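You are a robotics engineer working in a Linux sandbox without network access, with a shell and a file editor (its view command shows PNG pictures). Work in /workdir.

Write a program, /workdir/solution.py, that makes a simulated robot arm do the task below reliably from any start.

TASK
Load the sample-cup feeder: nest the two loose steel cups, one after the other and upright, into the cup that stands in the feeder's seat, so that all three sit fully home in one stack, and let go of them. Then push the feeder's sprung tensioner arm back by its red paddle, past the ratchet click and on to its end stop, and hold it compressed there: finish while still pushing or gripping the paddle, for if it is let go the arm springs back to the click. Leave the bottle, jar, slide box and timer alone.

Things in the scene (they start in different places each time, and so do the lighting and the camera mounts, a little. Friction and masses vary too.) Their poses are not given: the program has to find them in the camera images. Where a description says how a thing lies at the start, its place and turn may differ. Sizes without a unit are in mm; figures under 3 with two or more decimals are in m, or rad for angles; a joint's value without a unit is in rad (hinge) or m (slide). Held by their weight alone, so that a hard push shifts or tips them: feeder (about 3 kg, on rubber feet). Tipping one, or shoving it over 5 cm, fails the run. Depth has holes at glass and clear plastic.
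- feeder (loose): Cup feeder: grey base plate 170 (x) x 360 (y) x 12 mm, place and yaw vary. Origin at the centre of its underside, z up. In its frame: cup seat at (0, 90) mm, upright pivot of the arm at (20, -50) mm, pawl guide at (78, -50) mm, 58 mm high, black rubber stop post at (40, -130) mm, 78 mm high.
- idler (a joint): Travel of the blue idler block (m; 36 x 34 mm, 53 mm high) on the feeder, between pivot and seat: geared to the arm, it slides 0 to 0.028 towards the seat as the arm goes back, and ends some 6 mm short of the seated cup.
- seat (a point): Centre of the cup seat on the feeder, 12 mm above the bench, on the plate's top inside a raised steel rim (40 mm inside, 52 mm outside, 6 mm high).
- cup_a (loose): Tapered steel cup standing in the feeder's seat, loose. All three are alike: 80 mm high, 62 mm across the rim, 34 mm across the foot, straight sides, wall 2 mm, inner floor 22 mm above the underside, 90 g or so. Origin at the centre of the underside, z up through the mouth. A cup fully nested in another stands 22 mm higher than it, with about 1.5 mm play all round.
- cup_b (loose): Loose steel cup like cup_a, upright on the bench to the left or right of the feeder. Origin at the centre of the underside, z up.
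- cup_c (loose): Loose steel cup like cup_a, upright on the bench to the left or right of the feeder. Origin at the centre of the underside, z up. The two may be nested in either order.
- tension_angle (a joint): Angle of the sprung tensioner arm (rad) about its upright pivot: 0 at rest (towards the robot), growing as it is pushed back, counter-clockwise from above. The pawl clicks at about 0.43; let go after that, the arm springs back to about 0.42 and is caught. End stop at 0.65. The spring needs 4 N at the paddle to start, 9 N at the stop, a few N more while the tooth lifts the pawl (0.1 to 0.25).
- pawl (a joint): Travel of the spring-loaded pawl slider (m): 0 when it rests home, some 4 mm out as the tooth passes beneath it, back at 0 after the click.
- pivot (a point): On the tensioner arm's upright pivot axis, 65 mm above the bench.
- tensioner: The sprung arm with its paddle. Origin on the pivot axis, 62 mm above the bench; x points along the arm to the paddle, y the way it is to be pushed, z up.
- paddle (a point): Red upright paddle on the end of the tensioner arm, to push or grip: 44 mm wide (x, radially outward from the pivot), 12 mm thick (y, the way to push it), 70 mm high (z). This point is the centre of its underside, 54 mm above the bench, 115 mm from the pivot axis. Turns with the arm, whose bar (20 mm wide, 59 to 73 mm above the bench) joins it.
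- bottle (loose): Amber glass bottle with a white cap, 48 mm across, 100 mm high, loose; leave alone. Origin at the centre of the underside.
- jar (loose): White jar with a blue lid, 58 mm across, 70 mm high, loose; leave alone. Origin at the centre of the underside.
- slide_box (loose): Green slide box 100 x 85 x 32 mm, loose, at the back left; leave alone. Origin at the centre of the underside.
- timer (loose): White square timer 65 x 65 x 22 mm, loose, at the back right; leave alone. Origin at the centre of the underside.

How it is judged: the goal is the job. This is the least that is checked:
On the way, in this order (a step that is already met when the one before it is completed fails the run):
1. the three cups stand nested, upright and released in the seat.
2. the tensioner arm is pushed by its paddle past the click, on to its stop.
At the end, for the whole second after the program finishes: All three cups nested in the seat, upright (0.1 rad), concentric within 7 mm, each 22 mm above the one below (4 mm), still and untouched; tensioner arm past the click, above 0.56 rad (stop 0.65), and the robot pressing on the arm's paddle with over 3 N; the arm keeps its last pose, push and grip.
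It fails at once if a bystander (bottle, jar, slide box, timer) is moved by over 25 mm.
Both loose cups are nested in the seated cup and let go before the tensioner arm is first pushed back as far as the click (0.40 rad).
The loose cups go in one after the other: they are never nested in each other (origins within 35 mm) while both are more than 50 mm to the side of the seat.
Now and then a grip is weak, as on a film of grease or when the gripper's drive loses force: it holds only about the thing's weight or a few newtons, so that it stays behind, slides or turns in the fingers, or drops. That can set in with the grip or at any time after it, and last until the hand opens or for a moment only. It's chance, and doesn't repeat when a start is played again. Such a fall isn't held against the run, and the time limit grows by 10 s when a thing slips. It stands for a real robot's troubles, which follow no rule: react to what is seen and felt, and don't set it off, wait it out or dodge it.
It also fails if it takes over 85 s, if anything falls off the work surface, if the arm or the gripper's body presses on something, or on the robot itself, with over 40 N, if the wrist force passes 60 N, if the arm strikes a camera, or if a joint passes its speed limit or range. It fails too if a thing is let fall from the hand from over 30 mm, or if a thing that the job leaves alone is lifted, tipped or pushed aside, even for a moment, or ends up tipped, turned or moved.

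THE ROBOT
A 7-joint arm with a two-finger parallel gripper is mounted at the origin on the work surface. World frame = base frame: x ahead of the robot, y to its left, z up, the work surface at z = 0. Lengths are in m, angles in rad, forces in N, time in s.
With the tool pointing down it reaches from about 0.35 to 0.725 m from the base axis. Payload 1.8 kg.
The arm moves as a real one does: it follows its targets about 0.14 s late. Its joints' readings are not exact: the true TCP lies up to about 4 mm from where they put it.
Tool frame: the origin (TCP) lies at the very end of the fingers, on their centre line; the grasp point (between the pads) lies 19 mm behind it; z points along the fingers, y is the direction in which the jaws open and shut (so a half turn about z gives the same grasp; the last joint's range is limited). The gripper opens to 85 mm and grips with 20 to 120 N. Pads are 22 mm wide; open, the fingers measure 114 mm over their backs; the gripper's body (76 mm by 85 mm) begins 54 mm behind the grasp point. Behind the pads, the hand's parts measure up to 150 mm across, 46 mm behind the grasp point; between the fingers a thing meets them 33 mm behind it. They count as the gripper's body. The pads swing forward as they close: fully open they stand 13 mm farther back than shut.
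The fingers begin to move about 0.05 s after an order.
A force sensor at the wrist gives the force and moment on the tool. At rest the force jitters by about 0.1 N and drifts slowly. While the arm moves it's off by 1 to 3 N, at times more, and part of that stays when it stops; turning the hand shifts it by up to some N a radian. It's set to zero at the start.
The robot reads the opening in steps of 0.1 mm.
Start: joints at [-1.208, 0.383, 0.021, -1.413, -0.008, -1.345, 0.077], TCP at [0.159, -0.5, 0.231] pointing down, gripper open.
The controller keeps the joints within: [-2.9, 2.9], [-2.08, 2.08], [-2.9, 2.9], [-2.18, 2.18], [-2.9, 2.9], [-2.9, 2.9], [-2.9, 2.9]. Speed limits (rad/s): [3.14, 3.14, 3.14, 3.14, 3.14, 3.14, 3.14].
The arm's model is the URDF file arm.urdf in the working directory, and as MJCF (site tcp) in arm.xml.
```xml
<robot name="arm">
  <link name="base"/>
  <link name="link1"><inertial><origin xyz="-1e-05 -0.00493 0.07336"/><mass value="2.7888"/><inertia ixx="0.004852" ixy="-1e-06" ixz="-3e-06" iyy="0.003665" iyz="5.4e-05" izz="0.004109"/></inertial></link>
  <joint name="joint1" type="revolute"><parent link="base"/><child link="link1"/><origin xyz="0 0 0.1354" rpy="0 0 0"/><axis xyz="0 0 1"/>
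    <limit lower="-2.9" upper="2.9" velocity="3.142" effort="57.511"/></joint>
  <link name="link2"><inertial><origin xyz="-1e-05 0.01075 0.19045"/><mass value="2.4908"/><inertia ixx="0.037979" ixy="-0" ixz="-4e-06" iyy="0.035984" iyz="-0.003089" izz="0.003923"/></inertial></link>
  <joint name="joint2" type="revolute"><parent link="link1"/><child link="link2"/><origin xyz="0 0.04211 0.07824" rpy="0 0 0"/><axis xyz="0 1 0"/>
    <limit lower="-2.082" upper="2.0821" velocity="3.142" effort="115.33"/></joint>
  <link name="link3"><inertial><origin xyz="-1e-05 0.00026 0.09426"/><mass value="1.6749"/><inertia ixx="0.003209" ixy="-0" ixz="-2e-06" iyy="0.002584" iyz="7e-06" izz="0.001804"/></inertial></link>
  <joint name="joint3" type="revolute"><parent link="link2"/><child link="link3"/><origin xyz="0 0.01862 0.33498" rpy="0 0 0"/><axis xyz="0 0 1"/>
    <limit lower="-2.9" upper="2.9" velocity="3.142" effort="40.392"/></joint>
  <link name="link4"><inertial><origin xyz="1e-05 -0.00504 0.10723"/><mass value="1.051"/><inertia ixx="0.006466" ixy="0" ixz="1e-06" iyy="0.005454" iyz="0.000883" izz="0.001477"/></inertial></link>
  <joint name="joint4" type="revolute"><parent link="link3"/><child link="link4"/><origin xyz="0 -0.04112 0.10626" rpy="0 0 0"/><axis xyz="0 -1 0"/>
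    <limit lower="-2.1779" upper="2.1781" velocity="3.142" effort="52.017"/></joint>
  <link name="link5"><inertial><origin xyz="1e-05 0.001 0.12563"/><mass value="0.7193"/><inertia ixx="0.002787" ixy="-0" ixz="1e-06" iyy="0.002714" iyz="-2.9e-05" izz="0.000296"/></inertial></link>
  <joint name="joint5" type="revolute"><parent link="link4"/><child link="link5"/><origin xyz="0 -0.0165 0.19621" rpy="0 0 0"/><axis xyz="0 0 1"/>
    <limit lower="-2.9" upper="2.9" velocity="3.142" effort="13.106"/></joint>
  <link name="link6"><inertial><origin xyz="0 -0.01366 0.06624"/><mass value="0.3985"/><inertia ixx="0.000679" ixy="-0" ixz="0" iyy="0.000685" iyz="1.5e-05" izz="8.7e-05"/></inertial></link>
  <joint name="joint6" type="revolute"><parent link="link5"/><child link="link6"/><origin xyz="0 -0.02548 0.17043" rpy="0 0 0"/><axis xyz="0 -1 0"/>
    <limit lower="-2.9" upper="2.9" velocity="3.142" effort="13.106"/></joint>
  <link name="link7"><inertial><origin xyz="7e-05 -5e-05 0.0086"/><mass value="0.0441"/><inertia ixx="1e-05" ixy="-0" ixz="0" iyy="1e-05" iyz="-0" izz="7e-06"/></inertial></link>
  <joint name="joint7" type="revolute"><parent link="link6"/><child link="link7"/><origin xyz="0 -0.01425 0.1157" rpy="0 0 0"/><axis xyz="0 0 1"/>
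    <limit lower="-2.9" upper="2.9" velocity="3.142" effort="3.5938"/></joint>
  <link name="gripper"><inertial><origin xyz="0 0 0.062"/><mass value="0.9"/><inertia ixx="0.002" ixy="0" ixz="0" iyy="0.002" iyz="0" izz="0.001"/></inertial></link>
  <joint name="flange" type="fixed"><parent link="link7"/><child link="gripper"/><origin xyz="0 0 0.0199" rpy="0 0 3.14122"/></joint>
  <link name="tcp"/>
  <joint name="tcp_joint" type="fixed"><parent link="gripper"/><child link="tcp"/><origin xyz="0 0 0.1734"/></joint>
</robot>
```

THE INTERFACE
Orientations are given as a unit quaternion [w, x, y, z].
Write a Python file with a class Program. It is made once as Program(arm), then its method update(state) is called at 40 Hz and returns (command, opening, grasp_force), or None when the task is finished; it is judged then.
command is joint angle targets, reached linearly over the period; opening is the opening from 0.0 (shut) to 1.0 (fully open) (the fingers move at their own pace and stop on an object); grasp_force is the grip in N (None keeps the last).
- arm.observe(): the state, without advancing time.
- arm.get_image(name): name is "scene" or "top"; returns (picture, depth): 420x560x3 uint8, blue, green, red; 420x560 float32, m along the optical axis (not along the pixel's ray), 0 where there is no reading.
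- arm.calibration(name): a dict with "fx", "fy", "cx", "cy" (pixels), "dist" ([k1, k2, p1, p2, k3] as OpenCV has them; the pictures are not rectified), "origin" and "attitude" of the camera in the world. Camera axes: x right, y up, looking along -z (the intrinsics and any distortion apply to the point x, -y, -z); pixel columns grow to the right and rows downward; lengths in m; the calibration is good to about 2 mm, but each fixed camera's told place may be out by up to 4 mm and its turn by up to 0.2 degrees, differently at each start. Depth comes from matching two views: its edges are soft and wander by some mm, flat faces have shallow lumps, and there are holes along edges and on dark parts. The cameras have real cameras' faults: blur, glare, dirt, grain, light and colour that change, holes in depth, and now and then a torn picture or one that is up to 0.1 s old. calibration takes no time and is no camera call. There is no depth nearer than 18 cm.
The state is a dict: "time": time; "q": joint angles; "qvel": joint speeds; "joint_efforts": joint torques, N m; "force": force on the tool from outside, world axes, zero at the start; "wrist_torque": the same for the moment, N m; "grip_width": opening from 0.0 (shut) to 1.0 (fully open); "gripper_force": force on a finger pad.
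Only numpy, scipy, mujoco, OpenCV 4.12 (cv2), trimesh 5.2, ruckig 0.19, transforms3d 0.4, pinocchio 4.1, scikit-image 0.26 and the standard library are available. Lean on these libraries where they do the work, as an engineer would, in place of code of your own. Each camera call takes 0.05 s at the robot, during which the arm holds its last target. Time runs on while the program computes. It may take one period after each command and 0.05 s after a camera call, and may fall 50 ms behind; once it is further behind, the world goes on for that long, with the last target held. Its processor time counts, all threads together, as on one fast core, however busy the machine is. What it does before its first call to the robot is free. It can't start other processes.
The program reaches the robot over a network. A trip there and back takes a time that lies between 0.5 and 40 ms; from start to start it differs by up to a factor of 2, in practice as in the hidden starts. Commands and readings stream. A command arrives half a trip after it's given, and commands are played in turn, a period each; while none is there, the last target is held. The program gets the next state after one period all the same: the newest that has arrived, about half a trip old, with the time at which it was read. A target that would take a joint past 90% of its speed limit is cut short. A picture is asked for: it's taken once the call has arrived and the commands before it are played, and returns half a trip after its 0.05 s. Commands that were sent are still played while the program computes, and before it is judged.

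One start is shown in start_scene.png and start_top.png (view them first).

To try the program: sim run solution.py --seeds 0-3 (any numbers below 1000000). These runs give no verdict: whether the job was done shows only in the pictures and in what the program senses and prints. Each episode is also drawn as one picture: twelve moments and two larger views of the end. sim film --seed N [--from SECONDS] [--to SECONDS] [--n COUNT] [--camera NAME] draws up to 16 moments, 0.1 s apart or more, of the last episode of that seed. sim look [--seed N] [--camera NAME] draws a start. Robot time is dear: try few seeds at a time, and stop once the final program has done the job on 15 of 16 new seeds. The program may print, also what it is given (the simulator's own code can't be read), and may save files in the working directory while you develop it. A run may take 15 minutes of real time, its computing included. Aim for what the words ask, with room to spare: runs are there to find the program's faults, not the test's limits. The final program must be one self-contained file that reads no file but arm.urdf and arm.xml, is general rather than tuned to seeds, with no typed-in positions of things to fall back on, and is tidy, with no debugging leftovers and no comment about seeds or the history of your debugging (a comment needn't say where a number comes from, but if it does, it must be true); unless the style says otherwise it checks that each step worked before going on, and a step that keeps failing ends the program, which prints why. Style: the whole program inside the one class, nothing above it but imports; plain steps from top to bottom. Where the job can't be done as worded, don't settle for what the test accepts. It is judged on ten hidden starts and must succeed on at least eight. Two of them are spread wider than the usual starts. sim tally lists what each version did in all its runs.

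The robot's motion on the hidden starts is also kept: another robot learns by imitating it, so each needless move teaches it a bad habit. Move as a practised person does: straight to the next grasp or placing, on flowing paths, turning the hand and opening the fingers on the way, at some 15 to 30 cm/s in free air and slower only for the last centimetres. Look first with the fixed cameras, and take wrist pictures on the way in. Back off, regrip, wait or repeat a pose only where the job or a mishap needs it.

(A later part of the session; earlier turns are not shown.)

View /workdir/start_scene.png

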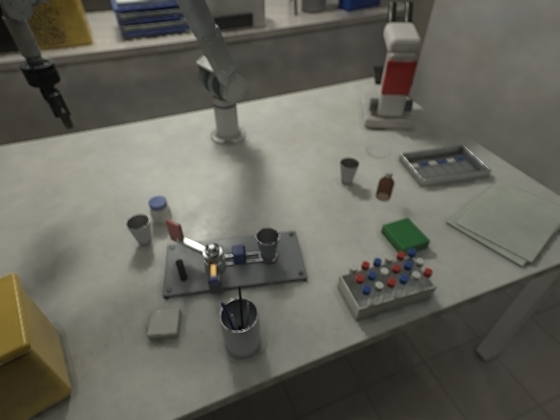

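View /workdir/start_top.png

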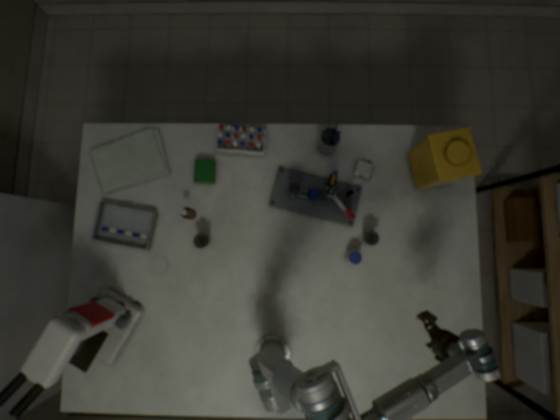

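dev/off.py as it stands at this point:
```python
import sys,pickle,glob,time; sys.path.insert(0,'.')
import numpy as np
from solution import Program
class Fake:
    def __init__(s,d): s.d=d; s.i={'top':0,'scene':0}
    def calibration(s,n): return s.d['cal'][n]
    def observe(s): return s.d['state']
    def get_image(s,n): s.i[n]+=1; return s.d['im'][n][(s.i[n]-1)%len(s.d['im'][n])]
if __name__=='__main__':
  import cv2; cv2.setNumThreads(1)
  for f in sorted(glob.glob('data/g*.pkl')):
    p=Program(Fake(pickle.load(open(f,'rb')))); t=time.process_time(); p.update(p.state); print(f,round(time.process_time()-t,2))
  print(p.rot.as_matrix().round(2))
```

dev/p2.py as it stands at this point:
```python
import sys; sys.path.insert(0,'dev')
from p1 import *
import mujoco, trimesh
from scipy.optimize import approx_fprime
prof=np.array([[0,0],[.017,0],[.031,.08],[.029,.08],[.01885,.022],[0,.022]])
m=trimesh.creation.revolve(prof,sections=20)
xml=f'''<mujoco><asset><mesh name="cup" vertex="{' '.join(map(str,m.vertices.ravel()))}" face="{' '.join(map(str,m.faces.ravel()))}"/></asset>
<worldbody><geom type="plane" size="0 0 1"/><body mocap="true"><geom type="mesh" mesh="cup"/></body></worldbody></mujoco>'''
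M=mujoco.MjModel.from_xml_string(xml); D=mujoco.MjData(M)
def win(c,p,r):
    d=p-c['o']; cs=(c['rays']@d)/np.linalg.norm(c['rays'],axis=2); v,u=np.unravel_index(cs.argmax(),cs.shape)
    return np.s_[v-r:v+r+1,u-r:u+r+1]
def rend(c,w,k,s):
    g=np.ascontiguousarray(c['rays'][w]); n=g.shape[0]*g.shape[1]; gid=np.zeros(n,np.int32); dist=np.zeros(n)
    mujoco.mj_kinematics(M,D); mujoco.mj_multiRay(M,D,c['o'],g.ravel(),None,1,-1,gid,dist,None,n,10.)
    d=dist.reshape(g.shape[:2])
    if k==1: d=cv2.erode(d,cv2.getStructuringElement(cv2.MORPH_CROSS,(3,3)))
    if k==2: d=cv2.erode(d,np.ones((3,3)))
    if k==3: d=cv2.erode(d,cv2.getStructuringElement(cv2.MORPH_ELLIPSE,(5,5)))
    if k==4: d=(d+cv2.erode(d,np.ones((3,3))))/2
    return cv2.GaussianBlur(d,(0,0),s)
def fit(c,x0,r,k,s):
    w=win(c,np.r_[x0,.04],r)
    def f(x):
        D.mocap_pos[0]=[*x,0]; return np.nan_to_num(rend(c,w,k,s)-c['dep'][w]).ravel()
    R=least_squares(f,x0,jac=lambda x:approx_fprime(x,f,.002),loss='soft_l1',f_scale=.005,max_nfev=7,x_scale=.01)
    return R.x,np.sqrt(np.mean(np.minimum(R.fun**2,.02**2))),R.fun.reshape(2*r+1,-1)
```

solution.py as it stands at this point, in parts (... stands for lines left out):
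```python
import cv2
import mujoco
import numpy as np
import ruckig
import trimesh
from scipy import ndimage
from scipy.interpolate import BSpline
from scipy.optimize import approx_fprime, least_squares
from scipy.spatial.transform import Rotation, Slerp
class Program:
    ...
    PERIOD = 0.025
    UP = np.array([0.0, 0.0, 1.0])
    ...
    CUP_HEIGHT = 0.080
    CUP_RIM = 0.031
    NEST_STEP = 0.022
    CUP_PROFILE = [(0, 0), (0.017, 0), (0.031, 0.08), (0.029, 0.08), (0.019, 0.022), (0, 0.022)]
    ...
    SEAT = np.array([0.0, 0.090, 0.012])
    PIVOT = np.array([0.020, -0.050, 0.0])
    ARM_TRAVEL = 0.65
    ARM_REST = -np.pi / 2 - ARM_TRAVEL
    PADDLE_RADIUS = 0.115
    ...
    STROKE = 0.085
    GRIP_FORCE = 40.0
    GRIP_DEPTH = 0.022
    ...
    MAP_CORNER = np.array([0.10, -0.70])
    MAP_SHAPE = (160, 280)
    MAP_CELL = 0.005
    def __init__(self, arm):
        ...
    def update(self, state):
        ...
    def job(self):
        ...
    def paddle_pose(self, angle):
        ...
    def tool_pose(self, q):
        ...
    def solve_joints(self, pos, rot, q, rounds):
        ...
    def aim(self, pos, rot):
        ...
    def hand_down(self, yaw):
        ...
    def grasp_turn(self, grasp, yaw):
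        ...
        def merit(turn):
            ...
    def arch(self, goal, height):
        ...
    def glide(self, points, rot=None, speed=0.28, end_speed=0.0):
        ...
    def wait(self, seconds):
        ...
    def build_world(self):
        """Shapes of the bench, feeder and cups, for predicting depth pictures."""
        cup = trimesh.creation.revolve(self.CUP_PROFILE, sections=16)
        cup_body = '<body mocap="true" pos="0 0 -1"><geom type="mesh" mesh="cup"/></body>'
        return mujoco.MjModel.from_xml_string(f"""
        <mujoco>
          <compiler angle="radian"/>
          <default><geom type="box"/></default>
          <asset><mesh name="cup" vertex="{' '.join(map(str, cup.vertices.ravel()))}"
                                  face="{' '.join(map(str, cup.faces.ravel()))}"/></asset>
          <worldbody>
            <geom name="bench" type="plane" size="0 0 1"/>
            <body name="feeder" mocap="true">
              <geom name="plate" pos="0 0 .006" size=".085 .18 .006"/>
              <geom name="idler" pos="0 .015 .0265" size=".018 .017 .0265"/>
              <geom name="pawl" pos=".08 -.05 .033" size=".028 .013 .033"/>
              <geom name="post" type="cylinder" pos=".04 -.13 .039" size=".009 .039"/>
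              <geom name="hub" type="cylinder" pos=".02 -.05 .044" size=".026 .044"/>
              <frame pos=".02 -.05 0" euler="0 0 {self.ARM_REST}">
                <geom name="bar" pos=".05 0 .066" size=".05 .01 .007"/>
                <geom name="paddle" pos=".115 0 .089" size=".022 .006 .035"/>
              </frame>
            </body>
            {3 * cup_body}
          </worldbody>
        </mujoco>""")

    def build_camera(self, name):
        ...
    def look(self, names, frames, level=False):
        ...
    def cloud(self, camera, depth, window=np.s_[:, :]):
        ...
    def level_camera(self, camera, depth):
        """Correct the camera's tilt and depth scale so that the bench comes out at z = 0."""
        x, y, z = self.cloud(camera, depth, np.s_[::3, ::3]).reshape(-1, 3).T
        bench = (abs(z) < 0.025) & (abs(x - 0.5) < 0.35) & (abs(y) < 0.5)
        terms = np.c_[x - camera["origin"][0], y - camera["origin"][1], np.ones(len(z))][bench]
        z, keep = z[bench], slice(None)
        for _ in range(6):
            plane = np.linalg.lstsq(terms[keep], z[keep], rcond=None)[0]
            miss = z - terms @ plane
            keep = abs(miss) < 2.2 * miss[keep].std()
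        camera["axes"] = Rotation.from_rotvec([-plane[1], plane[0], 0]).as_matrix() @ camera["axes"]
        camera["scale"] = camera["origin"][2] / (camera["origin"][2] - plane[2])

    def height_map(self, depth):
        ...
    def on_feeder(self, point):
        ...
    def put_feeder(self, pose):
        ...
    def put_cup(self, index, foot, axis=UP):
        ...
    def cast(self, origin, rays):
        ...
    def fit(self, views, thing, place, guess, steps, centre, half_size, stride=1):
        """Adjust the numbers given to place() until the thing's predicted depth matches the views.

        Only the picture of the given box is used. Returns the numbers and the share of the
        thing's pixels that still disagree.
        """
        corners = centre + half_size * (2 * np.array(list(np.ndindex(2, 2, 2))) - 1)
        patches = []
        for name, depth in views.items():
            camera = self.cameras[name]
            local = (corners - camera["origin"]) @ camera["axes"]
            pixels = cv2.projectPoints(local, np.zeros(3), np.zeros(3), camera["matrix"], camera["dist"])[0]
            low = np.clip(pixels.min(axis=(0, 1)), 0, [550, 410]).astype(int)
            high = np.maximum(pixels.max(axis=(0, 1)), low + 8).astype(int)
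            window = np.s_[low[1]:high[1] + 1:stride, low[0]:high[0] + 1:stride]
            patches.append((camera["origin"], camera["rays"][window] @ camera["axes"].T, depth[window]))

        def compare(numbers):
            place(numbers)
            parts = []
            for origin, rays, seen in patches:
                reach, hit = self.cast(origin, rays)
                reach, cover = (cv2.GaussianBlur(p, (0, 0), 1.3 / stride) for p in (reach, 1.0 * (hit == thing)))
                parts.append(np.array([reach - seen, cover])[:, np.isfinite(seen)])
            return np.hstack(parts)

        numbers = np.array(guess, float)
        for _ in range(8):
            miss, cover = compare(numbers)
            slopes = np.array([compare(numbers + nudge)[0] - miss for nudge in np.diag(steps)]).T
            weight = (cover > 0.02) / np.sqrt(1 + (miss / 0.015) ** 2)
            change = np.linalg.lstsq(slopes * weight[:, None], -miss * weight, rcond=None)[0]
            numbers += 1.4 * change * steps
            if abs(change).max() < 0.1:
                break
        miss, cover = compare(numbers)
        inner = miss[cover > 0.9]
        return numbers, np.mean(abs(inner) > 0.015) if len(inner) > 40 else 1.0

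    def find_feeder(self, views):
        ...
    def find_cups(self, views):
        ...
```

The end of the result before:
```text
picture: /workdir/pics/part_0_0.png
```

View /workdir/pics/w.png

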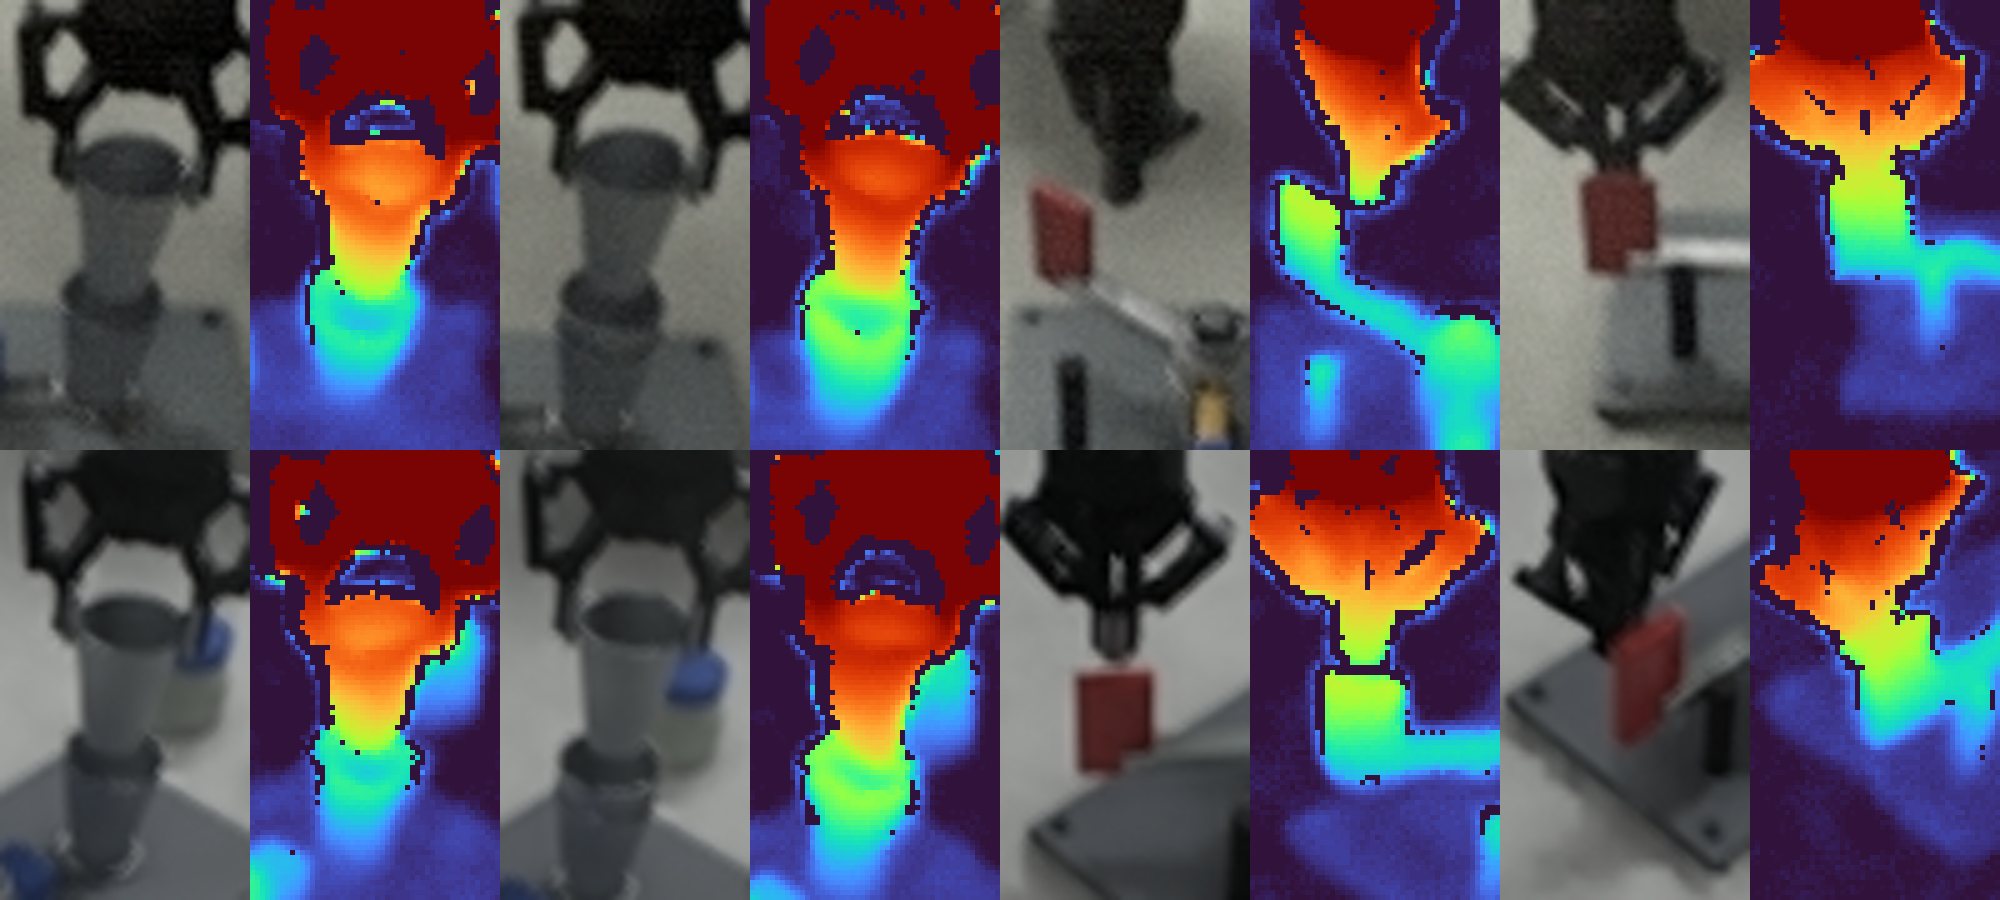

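```bash
cd /workdir; cp solution.py dev/v1.py; cat > solution.py <<'E'
from collections import deque

import cv2
import mujoco
import numpy as np
import trimesh
from scipy import ndimage
from scipy.interpolate import make_interp_spline
from scipy.spatial.transform import Rotation, Slerp


class Program:
    """Nests the two loose cups in the feeder's seated cup, then holds the tensioner on its stop.

    Things are found by fitting their known shapes to the depth pictures of the fixed cameras.
    The steps are generators: each yield hands one command to the robot.
    A cup's pose is the pair (foot, axis); the hand's is (pos, rot). Units are m, rad, N and s.
    """

    class Mishap(Exception):
        """A step did not work, but can be tried again."""

    class GiveUp(Exception):
        """The job cannot be finished."""

    PERIOD = 0.025
    UP = np.array([0.0, 0.0, 1.0])
    MAX_MISHAPS = 6

    # Cups.
    CUP_HEIGHT = 0.080
    NEST_STEP = 0.022
    CUP_PROFILE = [(0, 0), (0.017, 0), (0.031, 0.08), (0.029, 0.08), (0.019, 0.022), (0, 0.022)]

    # Feeder, in its own frame.
    SEAT = np.array([0.0, 0.090, 0.012])
    PIVOT = np.array([0.020, -0.050, 0.0])
    ARM_TRAVEL = 0.65
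    ARM_REST = -np.pi / 2 - ARM_TRAVEL
    PADDLE_RADIUS = 0.115
    PUSH_HEIGHT = 0.098
    PUSH_OFFSET = 0.017  # half a paddle thickness plus half a pad width

    # Hand. The grip is shallow so that the fingertips clear the rim of the cup below.
    STROKE = 0.085
    GRIP_FORCE = 40.0
    GRIP_DEPTH = 0.022
    HAND_BOXES = [  # centre along the tool axis and half sizes, fingers open
        (-0.028, (0.013, 0.057, 0.022)),
        (-0.075, (0.020, 0.075, 0.025)),
        (-0.190, (0.045, 0.045, 0.117)),
    ]

    # Motion.
    FAST, MEDIUM, SLOW, CREEP = 0.28, 0.12, 0.05, 0.010
    TURN_RATE = 1.4
    BLEND_TIME = 0.55
    TRAVEL_HEIGHT = 0.170
    CARRY_HEIGHT = 0.210
    INNER_REACH = 0.34

    # Height map of the bench.
    MAP_CORNER = np.array([0.10, -0.70])
    MAP_SHAPE = (160, 280)
    MAP_CELL = 0.005
    GOOD_FIT = 0.3  # largest share of a thing's pixels that may disagree with its shape

    def __init__(self, arm):
        self.robot = mujoco.MjModel.from_xml_path("arm.xml")
        self.robot_data = mujoco.MjData(self.robot)
        self.world = self.build_world()
        self.world_data = mujoco.MjData(self.world)
        self.arm = arm
        self.cameras = {name: self.build_camera(name) for name in ("top", "scene")}
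        self.state = arm.observe()
        self.forces = deque(maxlen=40)
        self.q = np.array(self.state["q"])
        self.pos, self.rot = self.lookout = self.tool_pose(self.q)
        self.opening = 1.0
        self.steps = self.job()

    def update(self, state):
        self.state = state
        self.forces.append(np.array(state["force"]))
        try:
            next(self.steps)
        except StopIteration:
            return None
        except (self.GiveUp, self.Mishap) as reason:
            print(f"Stopped at {state['time']:.1f} s: {reason}.")
            return None
        return self.q.copy(), self.opening, self.GRIP_FORCE

    # ---------------------------------------------------------------- the job

    def job(self):
        self.survey()
        for _ in range(self.MAX_MISHAPS):
            try:
                while self.stacked < 3:
                    cup = self.next_cup()
                    yield from self.pick(cup)
                    yield from self.nest()
                    yield from self.release()
                yield from self.tension()
                print("Done: three cups nested, tensioner held on its stop.")
                return
            except self.Mishap as mishap:
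                print(f"Mishap at {self.state['time']:.1f} s: {mishap}.")
                yield from self.take_stock()
        raise self.GiveUp("too many mishaps")

    def survey(self):
        """Find the feeder and the cups, and bring the two cameras into agreement."""
        for _ in range(3):
            views = self.look(("top", "scene"), 4, level=True)
            self.heights = self.height_map(views)
            if not self.find_feeder(views):
                continue
            self.loose, self.others = self.find_upright_cups(views, self.lumps())
            if len(self.loose) == 2:
                self.align_cameras(views)
                print("DBG", self.feeder.round(4), self.seat.round(4), [c[0].round(4) for c in self.loose])
                return
        raise self.GiveUp("the feeder and two loose cups were not found")

    def next_cup(self):
        """Take from the list the cup that makes the whole round shortest."""
        self.loose.sort(key=lambda cup: np.linalg.norm(cup[0] - self.seat) - np.linalg.norm(cup[0] - self.pos))
        return self.loose.pop()

    def pick(self, cup):
        """Grip the cup across its rim: from above if it stands, with the hand leaning if it has fallen."""
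        foot, axis = cup
        rim = foot + self.CUP_HEIGHT * axis
        tilt = np.arccos(axis[2])
        if tilt < 0.3:
            yaws = self.stack_yaw + np.linspace(-np.pi, np.pi, 36, endpoint=False)
            turns = [(self.hand_down(yaw), 0.1 * abs(np.sin(yaw - self.stack_yaw))) for yaw in yaws]
        else:
            yaw = np.arctan2(axis[1], axis[0])
            across = np.cross(self.UP, [np.cos(yaw), np.sin(yaw), 0.0])
            turns = [(Rotation.from_rotvec((tilt - slant) * across) * self.hand_down(yaw + flip), slant)
                     for slant in np.linspace(0.5, 1.1, 5) for flip in (0, np.pi)]
        options = [(rim + rot.apply([0, 0, self.GRIP_DEPTH]), rot, cost) for rot, cost in turns]
        pos, rot = self.choose_pose(options, foot + self.CUP_HEIGHT / 2 * axis, self.TRAVEL_HEIGHT)

        self.opening = 1.0
        yield from self.glide(self.hop(pos, rot, self.TRAVEL_HEIGHT)
                              + [(pos + 0.03 * self.UP, rot, self.FAST), (pos, rot, self.MEDIUM)])
        self.opening = 0.0
        yield from self.wait(0.8, until=lambda: self.state["gripper_force"] > self.GRIP_FORCE / 2)
        yield from self.wait(0.05)
        if not self.holding():
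            raise self.Mishap("the fingers did not close on the cup")
        self.held = rot.inv().apply([foot - pos, axis])
        self.grip_width = self.state["grip_width"]
        self.grip_sure = tilt < 0.1
        print("DBG grip", self.state["time"], self.grip_width * 85, self.state["gripper_force"])

    def nest(self):
        """Carry the cup to the stack and lower it home; if it may have shifted, look at it first."""
        for _ in range(3):
            pos, rot = self.nesting_pose()
            legs = self.hop(pos, rot, self.CARRY_HEIGHT)
            if not self.grip_sure:
                yield from self.glide(legs, until=lambda: not self.holding())
                yield from self.inspect_held_cup()
                pos, rot = self.nesting_pose()
                legs = [(np.r_[pos[:2], self.pos[2]], rot, self.SLOW)]
            legs += [(pos + 0.065 * self.UP, rot, 0.18), (pos + 0.012 * self.UP, rot, self.MEDIUM),
                     (pos - 0.001 * self.UP, rot, self.SLOW)]

            def nearly_home():
                return np.linalg.norm(self.felt_pos() - pos) < 0.02

            def landed():
                return nearly_home() and self.force_change()[2] > 3.0

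            def needs_look():
                return self.grip_shifted() and self.pos[2] > pos[2] + 0.07 and np.linalg.norm((self.pos - pos)[:2]) < 0.06

            yield from self.glide(legs, until=lambda: not self.holding() or landed() or needs_look(),
                                  bump_is_mishap=False)
            yield from self.wait(0.1, until=landed)
            print("DBG nest", self.state["time"], ((self.felt_pos() - pos) * 1000).round(1), self.force_change().round(1))
            if nearly_home():
                return
            if not self.holding():
                raise self.Mishap("the cup slipped out of the fingers")
            self.grip_sure = False
        raise self.GiveUp("the cup will not go into the stack")

    def release(self):
        """Let go, and check while the fingers open that the cup sits fully home."""
        self.opening = 1.0
        yield from self.wait(0.15)
        if not self.stack_is(self.stacked + 1, self.look(("scene",), 2)):
            raise self.Mishap("the cup is not seen to sit fully home")
        self.stacked += 1
        yield from self.wait(0.5, until=lambda: self.state["grip_width"] > 0.9)

    def tension(self):
        """Sweep the paddle round with the edge of the shut fingers until the end stop is felt."""
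        pos, rot = self.push_pose(-0.14)
        flip = Rotation.from_euler("z", np.pi * ((rot * self.rot.inv()).magnitude() > np.pi / 2))

        def leg(angle, speed):
            pos, rot = self.push_pose(angle)
            return pos, rot * flip, speed

        legs = self.hop(pos, rot * flip, self.TRAVEL_HEIGHT) + [leg(-0.14, 0.18)]
        legs += [leg(angle, 0.07) for angle in np.linspace(-0.07, 0.60, 10)]
        legs += [leg(angle, self.CREEP) for angle in np.linspace(0.65, 0.85, 5)]
        pushes, free_force = [], np.zeros(3)

        def at_stop():
            nonlocal free_force
            if np.linalg.norm((self.pos - self.seat)[:2]) > 0.06:
                self.opening = 0.0
            if self.pos[2] > self.PUSH_HEIGHT + 0.005:
                free_force = np.median(self.forces, axis=0)
                return False
            angle, ahead = self.felt_arm_angle()
            if angle > 0.52:
                pushes.append((free_force - self.state["force"]) @ ahead)
            return angle > 0.58 and len(pushes) > 8 and np.mean(pushes[-3:]) > np.median(pushes[-30:]) + 1.5

        stopped = yield from self.glide(legs, until=at_stop, bump=20.0)
        yield from self.wait(0.3)
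        angle, ahead = self.felt_arm_angle()
        push = (free_force - self.state["force"]) @ ahead
        print("DBG stop", self.state["time"], stopped, angle, push, np.median(pushes[-30:]) if pushes else 0)
        if not stopped or push < 7.0:
            raise self.Mishap("the tensioner's end stop was not felt")

    def take_stock(self):
        """After a mishap: lift the open hand clear, count the stack and find the loose cups at rest."""
        self.opening = 1.0 if self.stacked < 3 else self.opening
        yield from self.wait(0.3, until=lambda: self.state["grip_width"] > 0.9)
        yield from self.glide([(np.r_[self.pos[:2], max(self.pos[2], self.TRAVEL_HEIGHT)], self.rot, self.FAST)],
                              bump=40.0)
        before, misses = [], 0
        while misses < 4 and self.state["time"] < 100:
            yield from self.wait(0.15)
            views = self.look(("top", "scene"), 3, ceiling=0.16)
            self.heights = self.height_map(views)
            self.stacked = next((n for n in (3, 2, 1) if self.stack_is(n, views)), self.stacked)
            self.loose = self.find_stray_cups(views)
            print("DBG stock", self.state["time"], self.stacked, [np.r_[c].round(3) for c in self.loose])
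            if len(self.loose) < 3 - self.stacked:
                misses += 1
                if misses == 2:
                    yield from self.glide(self.hop(*self.lookout, self.lookout[0][2]))
                continue
            feet = [foot for foot, axis in self.loose if axis[2] < 0.99]
            if all(any(np.linalg.norm(foot - old) < 0.005 for old in before) for foot in feet):
                return
            before = feet
        raise self.GiveUp("a cup was lost and cannot be found")

    # ---------------------------------------------------------------- choosing poses

    def hand_down(self, yaw):
        return Rotation.from_euler("xz", [np.pi, yaw])

    def stack_foot(self, index):
        return self.seat + index * self.NEST_STEP * self.UP

    def nesting_pose(self):
        """The hand pose that has the held cup upright and home, with the fingers out of the camera's way."""
        foot, axis = self.held
        upright = Rotation.align_vectors(self.UP, self.rot.apply(axis))[0] * self.rot
        jaws = upright.apply([0, 1, 0])
        options = []
        for turn in np.linspace(-np.pi, np.pi, 36, endpoint=False):
            rot = Rotation.from_euler("z", turn) * upright
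            in_view = abs(np.cos(np.arctan2(jaws[1], jaws[0]) + turn - self.stack_yaw))
            options.append((self.stack_foot(self.stacked) - rot.apply(foot), rot, 2 * in_view ** 2))
        return self.choose_pose(options, self.seat, self.CARRY_HEIGHT)

    def push_pose(self, angle):
        bearing = self.feeder[2] + self.ARM_REST + angle
        rot = self.hand_down(bearing + np.pi / 2)
        offset = rot.apply([-self.PUSH_OFFSET, self.PADDLE_RADIUS, -self.PUSH_HEIGHT])
        return self.on_feeder(self.PIVOT) + offset, rot

    def choose_pose(self, options, target, height):
        """Of the (pos, rot, cost) options, the best one that is clear of other things and can be reached."""
        cells = np.argwhere(self.heights > 0.02)
        tops = np.c_[self.MAP_CORNER + (cells + 0.5) * self.MAP_CELL, self.heights[tuple(cells.T)]]
        distance = np.linalg.norm((tops - target)[:, :2], axis=1)
        tops = tops[(distance > 0.055) & (distance < 0.25)]
        points = np.vstack([tops, tops * [1, 1, 0.6], [[0, 0, -1]]])
        ranked = []
        for pos, rot, cost in options:
            local = (points - pos) @ rot.as_matrix()
            gap = min(np.linalg.norm(np.maximum(abs(local - [0, 0, centre]) - half, 0), axis=1).min()
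                      for centre, half in self.HAND_BOXES)
            if gap > 0:
                turn = (rot * self.rot.inv()).magnitude()
                ranked.append((cost + 0.2 * turn + 100 * max(0.035 - gap, 0), pos, rot))
        for _, pos, rot in sorted(ranked, key=lambda entry: entry[0]):
            if self.can_follow(self.hop(pos, rot, height) + [(pos, rot, self.FAST)]):
                return pos, rot
        raise self.GiveUp("no hand pose is both clear and within reach")

    # ---------------------------------------------------------------- feeling

    def felt_pos(self):
        return self.tool_pose(self.state["q"])[0]

    def force_change(self):
        return self.forces[-1] - np.median(self.forces, axis=0)

    def holding(self):
        return 0.045 < self.state["grip_width"] * self.STROKE < 0.070

    def grip_shifted(self):
        """Whether the grip has been felt to give since the cup's pose in it was last known."""
        if abs(self.state["grip_width"] - self.grip_width) * self.STROKE > 0.0007:
            self.grip_sure = False
        return not self.grip_sure

    def felt_arm_angle(self):
        """The tensioner's angle if the fingers are against its paddle, and the way to push."""
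        x, y, _ = Rotation.from_euler("z", -self.feeder[2] - self.ARM_REST).apply(
            self.felt_pos() - self.on_feeder(self.PIVOT))
        angle = np.arctan2(y, x) + np.arctan2(self.PUSH_OFFSET, self.PADDLE_RADIUS)
        return angle, self.push_pose(angle)[1].apply([1, 0, 0])

    # ---------------------------------------------------------------- moving

    def tool_pose(self, q):
        self.robot_data.qpos[:] = q
        mujoco.mj_kinematics(self.robot, self.robot_data)
        site = self.robot_data.site("tcp")
        return site.xpos.copy(), Rotation.from_matrix(site.xmat.reshape(3, 3))

    def solve_joints(self, pos, rot, q):
        """Damped least squares from q; the spare freedom keeps the upper arm untwisted."""
        jac = np.zeros((6, 7))
        low, high = self.robot.jnt_range.T
        for _ in range(3):
            now_pos, now_rot = self.tool_pose(q)
            error = np.r_[pos - now_pos, (rot * now_rot.inv()).as_rotvec()]
            mujoco.mj_comPos(self.robot, self.robot_data)
            mujoco.mj_jacSite(self.robot, self.robot_data, jac[:3], jac[3:], 0)
            rows = np.vstack([jac, 0.02 * np.eye(7)[2], 0.005 * np.eye(7)])
            step = np.linalg.lstsq(rows, np.r_[error, -0.001 * q[2], np.zeros(7)], rcond=None)[0]
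            q = np.clip(q + step, low + 0.04, high - 0.04)
        return q

    def hop(self, pos, rot, height):
        """Legs (pos, rot, speed) that rise to the height, then cross and turn to arrive above pos."""
        start, end = np.r_[self.pos[:2], max(height, self.pos[2])], np.r_[pos[:2], height]
        legs = [(start, self.rot, self.FAST), (end, rot, self.FAST)]
        way = end - start
        share = -start[:2] @ way[:2] / (way[:2] @ way[:2] + 1e-9)
        nearest = start + share * way
        if 0 < share < 1 and np.linalg.norm(nearest[:2]) < self.INNER_REACH:
            nearest[:2] *= self.INNER_REACH / np.linalg.norm(nearest[:2])
            legs.insert(1, (nearest, Slerp([0, 1], Rotation.concatenate([self.rot, rot]))(share), self.FAST))
        return legs

    def plan(self, legs):
        """One row [position, quaternion] per period along the legs, with starts, corners and ends blended."""
        times, rows = [0.0], [np.r_[self.pos, self.rot.as_quat()]]
        for pos, rot, speed in legs:
            quat = rot.as_quat() * np.copysign(1, rot.as_quat() @ rows[-1][3:])
            turn = 2 * np.arccos(min(quat @ rows[-1][3:], 1))
            times.append(times[-1] + max(np.linalg.norm(pos - rows[-1][:3]) / speed, turn / self.TURN_RATE, 1e-6))
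            rows.append(np.r_[pos, quat])
        half = round(self.BLEND_TIME / self.PERIOD / 2)
        ticks = np.arange(-half, np.ceil(times[-1] / self.PERIOD) + half) * self.PERIOD
        track = make_interp_spline(times, rows, k=1)(np.clip(ticks, 0, times[-1]))
        window = np.sin(np.linspace(0, np.pi, 2 * half + 1))
        return ndimage.convolve1d(track, window / window.sum(), axis=0, mode="nearest")

    def can_follow(self, legs):
        q, skip = self.q, 5
        for row in self.plan(legs)[::skip]:
            rot = Rotation.from_quat(row[3:])
            last, q = q, self.solve_joints(row[:3], rot, q)
            got_pos, got_rot = self.tool_pose(q)
            if (np.linalg.norm(got_pos - row[:3]) > 0.002 or (got_rot * rot.inv()).magnitude() > 0.01
                    or abs(q - last).max() > 2.4 * skip * self.PERIOD or rot.apply(self.UP)[2] > -0.35):
                return False
        return True

    def aim(self, pos, rot):
        self.pos, self.rot = pos, rot
        self.q = self.solve_joints(pos, rot, self.q)

    def glide(self, legs, until=lambda: False, bump=10.0, bump_is_mishap=True):
        """Follow the legs; brake and return True once until() holds. A bump stops the hand where it is."""
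        track = self.plan(legs)
        curve = make_interp_spline(np.arange(len(track)), track, k=1)
        tick, rate, braking, start_time = 0.0, 1.0, False, self.state["time"]
        while tick < len(track) - 1 and rate > 0:
            tick = min(tick + rate, len(track) - 1)
            row = curve(tick)
            yield self.aim(row[:3], Rotation.from_quat(row[3:]))
            if tick > 16 and np.linalg.norm(self.force_change()) > bump:
                yield self.aim((self.pos + 3 * self.felt_pos()) / 4, self.rot)
                if bump_is_mishap:
                    raise self.Mishap("the hand met something")
                return False
            braking = braking or until()
            if braking:
                speed = np.linalg.norm(curve(tick, 1)[:3]) / self.PERIOD
                rate -= 1.5 * self.PERIOD / max(speed, 1e-6)
        return braking

    def wait(self, seconds, until=lambda: False):
        for _ in range(round(seconds / self.PERIOD)):
            if until():
                return
            yield

    # ---------------------------------------------------------------- finding things

    def find_feeder(self, views):
        """Match the feeder's heights against the map at every yaw, then fit it to the pictures."""
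        self.stacked = 1
        self.put_feeder([0, 0, 0])
        half = 40
        shape = self.model_heights(np.mgrid[-half:half + 1, -half:half + 1].transpose(1, 2, 0) * self.MAP_CELL)
        shape, heights = (cv2.GaussianBlur(np.float32(h), (0, 0), 1.5) for h in (shape, self.heights))
        matches = []
        for degrees in range(-180, 180, 6):
            turned = cv2.warpAffine(shape, cv2.getRotationMatrix2D((half, half), degrees, 1), shape.shape)
            _, score, _, (col, row) = cv2.minMaxLoc(cv2.matchTemplate(heights, turned, cv2.TM_CCOEFF))
            matches.append((score, *self.cell_centres(np.array([row, col]) + half), np.radians(degrees)))
        guess = np.array(max(matches)[1:])
        _, wrong = self.fit(views, 0, self.put_feeder, guess, [0.003, 0.003, 0.02],
                            np.r_[guess[:2], 0.04], [0.12, 0.18, 0.04], stride=2)
        sight = self.seat - self.cameras["scene"]["origin"]
        self.stack_yaw = np.arctan2(sight[1], sight[0])
        return wrong < self.GOOD_FIT

    def lumps(self):
        """Places within reach where something about as big as a cup stands, the feeder's parts aside."""
        self.put_stack(self.stacked)
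        grid = self.cell_centres(np.indices(self.MAP_SHAPE).transpose(1, 2, 0))
        near = np.linalg.norm(grid - self.feeder[:2], axis=2) < 0.21
        known = np.zeros(self.MAP_SHAPE, bool)
        known[near] = self.model_heights(grid[near]) > 0.02
        raised = ndimage.binary_closing(self.heights > 0.036, iterations=2)
        raised &= ~ndimage.binary_dilation(known, iterations=3)
        bulk = ndimage.gaussian_filter(np.float32(raised), 3.5)
        spots = grid[(bulk == ndimage.maximum_filter(bulk, 11)) & (bulk > 0.3)]
        return [spot for spot in spots if 0.25 < np.linalg.norm(spot) < 0.8 and spot[0] > 0.15]

    def find_upright_cups(self, views, spots):
        """Sort the spots into cups standing on the bench and other things."""
        cups, others = [], []
        for spot in spots:
            foot, wrong = self.fit_standing_cup(views, 2, np.r_[spot, 0])
            if wrong >= self.GOOD_FIT:
                others.append(spot)
            elif all(np.linalg.norm(foot - known) > 0.03 for known, _ in cups):
                cups.append((foot, self.UP))
        return cups, others

    def find_stray_cups(self, views):
        """The cups that are not home in the stack, however they stand or lie."""
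        missing = 3 - self.stacked
        spots = [s for s in self.lumps() if all(np.linalg.norm(s - other) > 0.02 for other in self.others)]
        cups, spots = self.find_upright_cups(views, spots)
        if len(cups) >= missing:
            return cups[:missing]
        starts = [[(np.r_[spot, 0.024] - self.CUP_HEIGHT * 0.6 * axis, axis) for axis in
                   Rotation.from_euler("yz", [[1.4, yaw] for yaw in np.arange(6) * np.pi / 3]).apply(self.UP)]
                  for spot in spots]
        starts.append([(self.stack_foot(self.stacked) + lift * self.UP, self.UP) for lift in (0.01, 0.04)])
        fits = [min((self.fit_cup(views, 2, *start) for start in group), key=lambda f: f[1]) for group in starts]
        print("DBG stray", [(np.r_[c].round(3), round(w, 3)) for c, w in fits])
        for cup, wrong in sorted(fits, key=lambda f: f[1]):
            if wrong < self.GOOD_FIT and all(np.linalg.norm(cup[0] - foot) > 0.03 for foot, _ in cups):
                cups.append(cup)
        return cups[:missing]

    def align_cameras(self, views):
        """Shift each camera halfway towards the other, judged by where each sees the three cups."""
        feet = [self.seat] + [foot for foot, _ in self.loose]
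        seen = np.array([[self.fit_standing_cup({name: views[name]}, index, foot)[0]
                          for index, foot in enumerate(feet)] for name in self.cameras])
        print("DBG align", ((seen - feet) * 1000)[..., :2].round(1).tolist())
        middle = seen.mean(axis=0)
        for camera, sighted in zip(self.cameras.values(), seen):
            camera["origin"] += np.median(middle - sighted, axis=0)
        self.loose = [(foot, self.UP) for foot in middle[1:]]
        self.put_feeder(self.feeder + np.r_[(middle[0] - self.seat)[:2] / 2, 0])

    def stack_is(self, count, views):
        """Whether the stack's top cup is the count-th one and sits home."""
        self.put_stack(count)
        home = self.stack_foot(count - 1)
        foot, wrong = self.fit(views, count, lambda foot: self.put_cup(count - 1, foot), home, [0.002] * 3,
                               home + 0.05 * self.UP, [0.04, 0.04, 0.04])
        print("DBG stack", count, ((foot - home) * 1000).round(1), round(wrong, 3))
        return wrong < self.GOOD_FIT and abs(foot - home)[2] < 0.006 and np.linalg.norm(foot - home) < 0.012

    def inspect_held_cup(self):
        """Measure how the cup sits in the fingers."""
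        yield from self.wait(0.3)
        if not self.holding():
            raise self.Mishap("the cup slipped out of the fingers")
        views = self.look(("scene",), 3)
        self.put_stack(self.stacked)
        pos, rot = self.tool_pose(self.state["q"])
        foot, axis = rot.apply(self.held)
        rim = pos + foot + self.CUP_HEIGHT * axis
        fits = [self.fit_cup(views, 2, rim - self.CUP_HEIGHT * swung, swung) for swung in
                Rotation.from_rotvec(np.outer([0, -0.5, 0.5], rot.apply([0, 1, 0]))).apply(axis)]
        (foot, axis), wrong = min(fits, key=lambda f: f[1])
        print("DBG held", self.held.round(3).tolist(), rot.inv().apply([foot - pos, axis]).round(3).tolist(), [round(f[1], 3) for f in fits])
        if wrong < self.GOOD_FIT:
            self.held = rot.inv().apply([foot - pos, axis])
        self.grip_width, self.grip_sure = self.state["grip_width"], True

    # ---------------------------------------------------------------- shapes and fitting

    def build_world(self):
        """Shapes of the bench and of four movable things: the feeder (0) and the cups (1 to 3)."""
        cup = trimesh.creation.revolve(self.CUP_PROFILE, sections=16)
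        cup_body = '<body mocap="true"><geom type="mesh" mesh="cup"/></body>'
        return mujoco.MjModel.from_xml_string(f"""
        <mujoco>
          <compiler angle="radian"/>
          <default><geom type="box"/></default>
          <asset><mesh name="cup" vertex="{' '.join(map(str, cup.vertices.ravel()))}"
                                  face="{' '.join(map(str, cup.faces.ravel()))}"/></asset>
          <worldbody>
            <geom name="bench" type="plane" size="0 0 1"/>
            <body name="feeder" mocap="true">
              <geom name="plate" pos="0 0 .006" size=".085 .18 .006"/>
              <geom name="idler" pos="0 .015 .0265" size=".018 .017 .0265"/>
              <geom name="pawl" pos=".08 -.05 .033" size=".028 .013 .033"/>
              <geom name="post" type="cylinder" pos=".04 -.13 .039" size=".009 .039"/>
              <geom name="hub" type="cylinder" pos=".02 -.05 .044" size=".026 .044"/>
              <frame pos=".02 -.05 0" euler="0 0 {self.ARM_REST}">
                <geom name="bar" pos=".05 0 .066" size=".05 .01 .007"/>
                <geom name="paddle" pos=".115 0 .089" size=".022 .006 .035"/>
              </frame>
            </body>
            {3 * cup_body}
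          </worldbody>
        </mujoco>""")

    def on_feeder(self, point):
        return np.r_[self.feeder[:2], 0] + Rotation.from_euler("z", self.feeder[2]).apply(point)

    def put_feeder(self, pose):
        self.feeder = np.array(pose, float)
        self.seat = self.on_feeder(self.SEAT)
        self.world_data.mocap_pos[0] = [pose[0], pose[1], 0]
        self.world_data.mocap_quat[0] = Rotation.from_euler("z", pose[2]).as_quat(scalar_first=True)
        self.put_stack(self.stacked)

    def put_stack(self, count):
        """Show this many cups in the seat and hide the others under the bench."""
        for index in range(3):
            self.put_cup(index, self.stack_foot(index) if index < count else -self.UP)

    def put_cup(self, index, foot, axis=UP):
        self.world_data.mocap_pos[1 + index] = foot
        mujoco.mju_quatZ2Vec(self.world_data.mocap_quat[1 + index], axis)

    def cast(self, origin, rays):
        """Where the rays meet the shapes, in ray lengths, and which movable thing each meets."""
        count = rays.size // 3
        hit, reach = np.zeros(count, np.int32), np.zeros(count)
        mujoco.mj_kinematics(self.world, self.world_data)
        mujoco.mj_multiRay(self.world, self.world_data, origin, rays.ravel(), None, True, -1,
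                           hit, reach, None, count, 100.0)
        thing = self.world.body_mocapid[self.world.geom_bodyid[hit]]
        return reach.reshape(rays.shape[:-1]), thing.reshape(rays.shape[:-1])

    def model_heights(self, places):
        """Heights of the shapes at the given (x, y) places, seen from far above."""
        eye = np.r_[self.feeder[:2], 10.0]
        rays = np.insert(places, 2, 0.0, axis=-1) - eye
        return eye[2] * (1 - self.cast(eye, rays)[0])

    def fit_standing_cup(self, views, index, foot):
        xy, wrong = self.fit(views, 1 + index, lambda xy: self.put_cup(index, [*xy, foot[2]]), foot[:2],
                             [0.002] * 2, foot + 0.04 * self.UP, [0.042, 0.042, 0.04])
        return np.r_[xy, foot[2]], wrong

    def fit_cup(self, views, index, foot, axis):
        """Fit a cup's place and lean, starting from the given pose."""
        frame = Rotation.align_vectors(axis, self.UP)[0]
        middle = foot + self.CUP_HEIGHT / 2 * axis

        def pose(numbers):
            leaning = (frame * Rotation.from_rotvec([*numbers[3:], 0])).apply(self.UP)
            return numbers[:3] - self.CUP_HEIGHT / 2 * leaning, leaning

        numbers, wrong = self.fit(views, 1 + index, lambda numbers: self.put_cup(index, *pose(numbers)),
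                                  np.r_[middle, 0, 0], [0.003] * 3 + [0.08] * 2, middle, [0.05] * 3)
        return pose(numbers), wrong

    def fit(self, views, thing, place, guess, steps, centre, half_size, stride=1):
        """Adjust the numbers given to place() until the thing's predicted depth matches the views.

        Only the picture of the given box is used. Ray casts change in jumps, so the slopes are
        taken over the given steps. Returns the numbers and the share of the thing's pixels
        that still disagree.
        """
        corners = centre + half_size * (2 * np.array(list(np.ndindex(2, 2, 2))) - 1)
        patches = []
        for name, depth in views.items():
            camera = self.cameras[name]
            local = (corners - camera["origin"]) @ camera["axes"]
            pixels = cv2.projectPoints(local, np.zeros(3), np.zeros(3), camera["matrix"], camera["dist"])[0]
            low = np.clip(pixels.min(axis=(0, 1)), 0, [550, 410]).astype(int)
            high = np.maximum(pixels.max(axis=(0, 1)), low + 8).astype(int)
            window = np.s_[low[1]:high[1] + 1:stride, low[0]:high[0] + 1:stride]
            patches.append((camera["origin"], camera["rays"][window] @ camera["axes"].T, depth[window]))

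        def compare(numbers):
            place(numbers)
            parts = []
            for origin, rays, seen in patches:
                reach, hit = self.cast(origin, rays)
                reach, cover = (cv2.GaussianBlur(p, (0, 0), 1.3 / stride) for p in (reach, 1.0 * (hit == thing)))
                parts.append(np.array([reach - seen, cover])[:, np.isfinite(seen)])
            return np.hstack(parts)

        numbers = np.array(guess, float)
        for _ in range(8):
            miss, cover = compare(numbers)
            slopes = np.array([compare(numbers + nudge)[0] - miss for nudge in np.diag(steps)]).T
            weight = (cover > 0.02) / np.sqrt(1 + (miss / 0.015) ** 2)
            change = np.linalg.lstsq(slopes * weight[:, None], -miss * weight, rcond=None)[0]
            numbers += 1.4 * np.clip(change, -4, 4) * steps
            if abs(change).max() < 0.15:
                break
        miss, cover = compare(numbers)
        inner = miss[cover > 0.9]
        return numbers, np.mean(abs(inner) > 0.015) if len(inner) > 40 else 1.0

    # ---------------------------------------------------------------- cameras

    def build_camera(self, name):
        cal = self.arm.calibration(name)
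        matrix = np.array([[cal["fx"], 0, cal["cx"]], [0, cal["fy"], cal["cy"]], [0, 0, 1]])
        pixels = np.dstack(np.meshgrid(np.arange(560.0), np.arange(420.0))).reshape(-1, 1, 2)
        flat = cv2.undistortPoints(pixels, matrix, np.array(cal["dist"])).reshape(420, 560, 2)
        return {"matrix": matrix, "dist": np.array(cal["dist"]), "origin": np.array(cal["origin"]),
                "rays": np.dstack([flat, np.ones((420, 560))]), "scale": 1.0,
                "axes": Rotation.from_quat(cal["attitude"], scalar_first=True).as_matrix() * [1, -1, -1]}

    def look(self, names, frames, level=False, ceiling=None):
        """Mean depth of a few frames per camera; NaN for no reading and for what is above the ceiling."""
        views = {}
        for name in names:
            camera = self.cameras[name]
            depths = np.array([self.arm.get_image(name)[1] for _ in range(frames)])
            count = np.count_nonzero(depths, axis=0)
            depth = depths.sum(axis=0) / np.where(count > 0, count, np.nan)
            if level:
                self.level_camera(camera, depth)
            depth *= camera["scale"]
            if ceiling:
                depth[ndimage.binary_dilation(self.cloud(camera, depth)[..., 2] > ceiling, iterations=4)] = np.nan
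            views[name] = depth
        return views

    def cloud(self, camera, depth):
        return camera["origin"] + (camera["rays"] * depth[..., None]) @ camera["axes"].T

    def level_camera(self, camera, depth):
        """Correct the camera's tilt and depth scale so that the bench comes out at z = 0."""
        x, y, z = self.cloud(camera, depth)[::3, ::3].reshape(-1, 3).T
        bench = (abs(z) < 0.025) & (abs(x - 0.5) < 0.35) & (abs(y) < 0.5)
        terms = np.c_[x - camera["origin"][0], y - camera["origin"][1], np.ones(len(z))][bench]
        z, keep = z[bench], slice(None)
        for _ in range(6):
            plane = np.linalg.lstsq(terms[keep], z[keep], rcond=None)[0]
            miss = z - terms @ plane
            keep = abs(miss) < 2.2 * miss[keep].std()
        camera["axes"] = Rotation.from_rotvec([-plane[1], plane[0], 0]).as_matrix() @ camera["axes"]
        camera["scale"] = camera["origin"][2] / (camera["origin"][2] - plane[2])

    def cell_centres(self, cells):
        return self.MAP_CORNER + (cells + 0.5) * self.MAP_CELL

    def height_map(self, views):
        """Heights from the top camera, filled in from the scene camera where that has no reading."""
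        edges = cv2.morphologyEx(np.nan_to_num(views["scene"]), cv2.MORPH_GRADIENT, np.ones((3, 3))) > 0.035
        heights = np.zeros(self.MAP_SHAPE)
        for name, depth in (("scene", np.where(edges, np.nan, views["scene"])), ("top", views["top"])):
            points = self.cloud(self.cameras[name], depth).reshape(-1, 3)
            points = points[abs(points[:, 2] - 0.06) < 0.09]
            cells = np.floor((points[:, :2] - self.MAP_CORNER) / self.MAP_CELL).astype(int)
            inside = ((cells >= 0) & (cells < self.MAP_SHAPE)).all(axis=1)
            heights[tuple(cells[inside].T)] = 0.0
            np.maximum.at(heights, tuple(cells[inside].T), points[inside, 2])
        return heights
E
export OMP_NUM_THREADS=1 OPENBLAS_NUM_THREADS=1; python dev/off.py
```

```text
DBG align [[[2.8, 0.9], [0.9, -1.0], [-0.2, -1.6]], [[-1.8, -1.3], [-0.8, 0.8], [-0.4, 0.6]]]
DBG [ 0.6094 -0.1257  0.0743] [ 0.6027 -0.0359  0.012 ] [array([0.3927, 0.3521, 0.    ]), array([0.5364, 0.3655, 0.    ])]
data/g000_952.pkl 0.84
DBG align [[[0.2, -0.3], [5.3, 0.6], [0.9, -3.1]], [[-5.3, -0.2], [-2.0, -0.6], [-2.3, -1.8]]]
DBG [ 0.5447  0.0666 -0.3993] [0.5796 0.1495 0.012 ] [array([ 0.4421, -0.4838,  0.    ]), array([0.4884, 0.324 , 0.    ])]
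data/g001_950.pkl 0.46
DBG align [[[2.6, -0.1], [0.2, -4.9], [0.2, -0.4]], [[0.1, -1.0], [0.8, 1.0], [-0.2, 0.0]]]
DBG [ 0.4394 -0.1336 -0.3289] [ 0.4685 -0.0484  0.012 ] [array([ 0.4794, -0.465 ,  0.    ]), array([0.5206, 0.2945, 0.    ])]
data/g002_948.pkl 0.38
DBG align [[[-1.9, 2.7], [-2.6, -0.1], [-4.4, 4.7]], [[0.7, -1.1], [1.1, -5.2], [-0.0, -0.2]]]
DBG [0.5582 0.1145 0.3555] [0.5269 0.1988 0.012 ] [array([0.4818, 0.427 , 0.    ]), array([ 0.6438, -0.2991,  0.    ])]
data/g003_949.pkl 0.63
DBG align [[[-2.8, -4.3], [-1.9, -3.5], [1.5, -2.8]], [[0.2, 0.7], [-0.1, 0.4], [-0.3, 0.3]]]
DBG [ 0.6233 -0.0483 -0.2258] [0.6434 0.0394 0.012 ] [array([0.4499, 0.4492, 0.    ]), array([ 0.519 , -0.4462,  0.    ])]
data/g004_3359.pkl 0.65
DBG align [[[-3.7, -4.1], [-2.2, 1.3], [0.5, -1.3]], [[-0.4, -0.2], [1.2, 0.2], [-4.4, 1.4]]]
DBG [ 0.5854  0.0371 -0.1821] [0.6017 0.1256 0.012 ] [array([ 0.4818, -0.3838,  0.    ]), array([0.5067, 0.4178, 0.    ])]
data/g005_3358.pkl 0.58
DBG align [[[-0.5, 2.7], [0.5, 0.7], [-0.6, 0.8]], [[1.5, -2.7], [-0.2, -0.1], [1.2, -0.7]]]
DBG [ 0.6366  0.0769 -0.0985] [0.6455 0.1665 0.012 ] [array([0.3817, 0.4037, 0.    ]), array([0.5421, 0.3231, 0.    ])]
data/g006_3357.pkl 0.67
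DBG align [[[2.4, -4.1], [0.2, 2.2], [1.6, 0.7]], [[0.6, -6.0], [0.2, -0.1], [-0.1, 0.1]]]
DBG [ 0.5276  0.1148 -0.3149] [0.5555 0.2004 0.012 ] [array([ 0.4143, -0.2766,  0.    ]), array([ 0.5149, -0.3725,  0.    ])]
data/g007_3353.pkl 0.69
DBG align [[[-0.5, -5.8], [1.6, -4.2], [1.1, -9.6]], [[-1.0, 1.3], [-1.2, 0.5], [-0.3, 0.3]]]
DBG [ 0.5863 -0.0468 -0.2781] [0.611  0.0397 0.012 ] [array([ 0.3565, -0.2736,  0.    ]), array([0.528 , 0.4102, 0.    ])]
data/g008_5680.pkl 0.8
DBG align [[[4.6, 0.7], [4.1, 2.1], [6.1, 5.0]], [[-5.9, 0.0], [-0.7, -0.1], [-2.3, -0.7]]]
DBG [ 0.6526 -0.0665  0.2284] [0.6322 0.0211 0.012 ] [array([ 0.3456, -0.2788,  0.    ]), array([ 0.5736, -0.3153,  0.    ])]
data/g009_5676.pkl 0.7
DBG align [[[0.6, -3.1], [-1.7, -0.7], [-1.6, -2.1]], [[-2.5, -0.8], [0.3, -0.1], [1.0, 0.9]]]
DBG [0.5281 0.0035 0.2227] [0.5082 0.0912 0.012 ] [array([0.3549, 0.3888, 0.    ]), array([ 0.4582, -0.3675,  0.    ])]
data/g010_5675.pkl 0.76
DBG align [[[-4.2, 0.3], [0.5, 4.4], [1.3, -1.2]], [[-2.3, -1.3], [-0.3, -0.2], [-1.0, -0.2]]]
DBG [ 0.6181  0.0469 -0.3786] [0.6514 0.1306 0.012 ] [array([ 0.466, -0.456,  0.   ]), array([0.5725, 0.4058, 0.    ])]
data/g011_5678.pkl 0.52
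[[ 0.31 -0.95  0.01]
 [-0.95 -0.31  0.01]
 [-0.   -0.01 -1.  ]]
```

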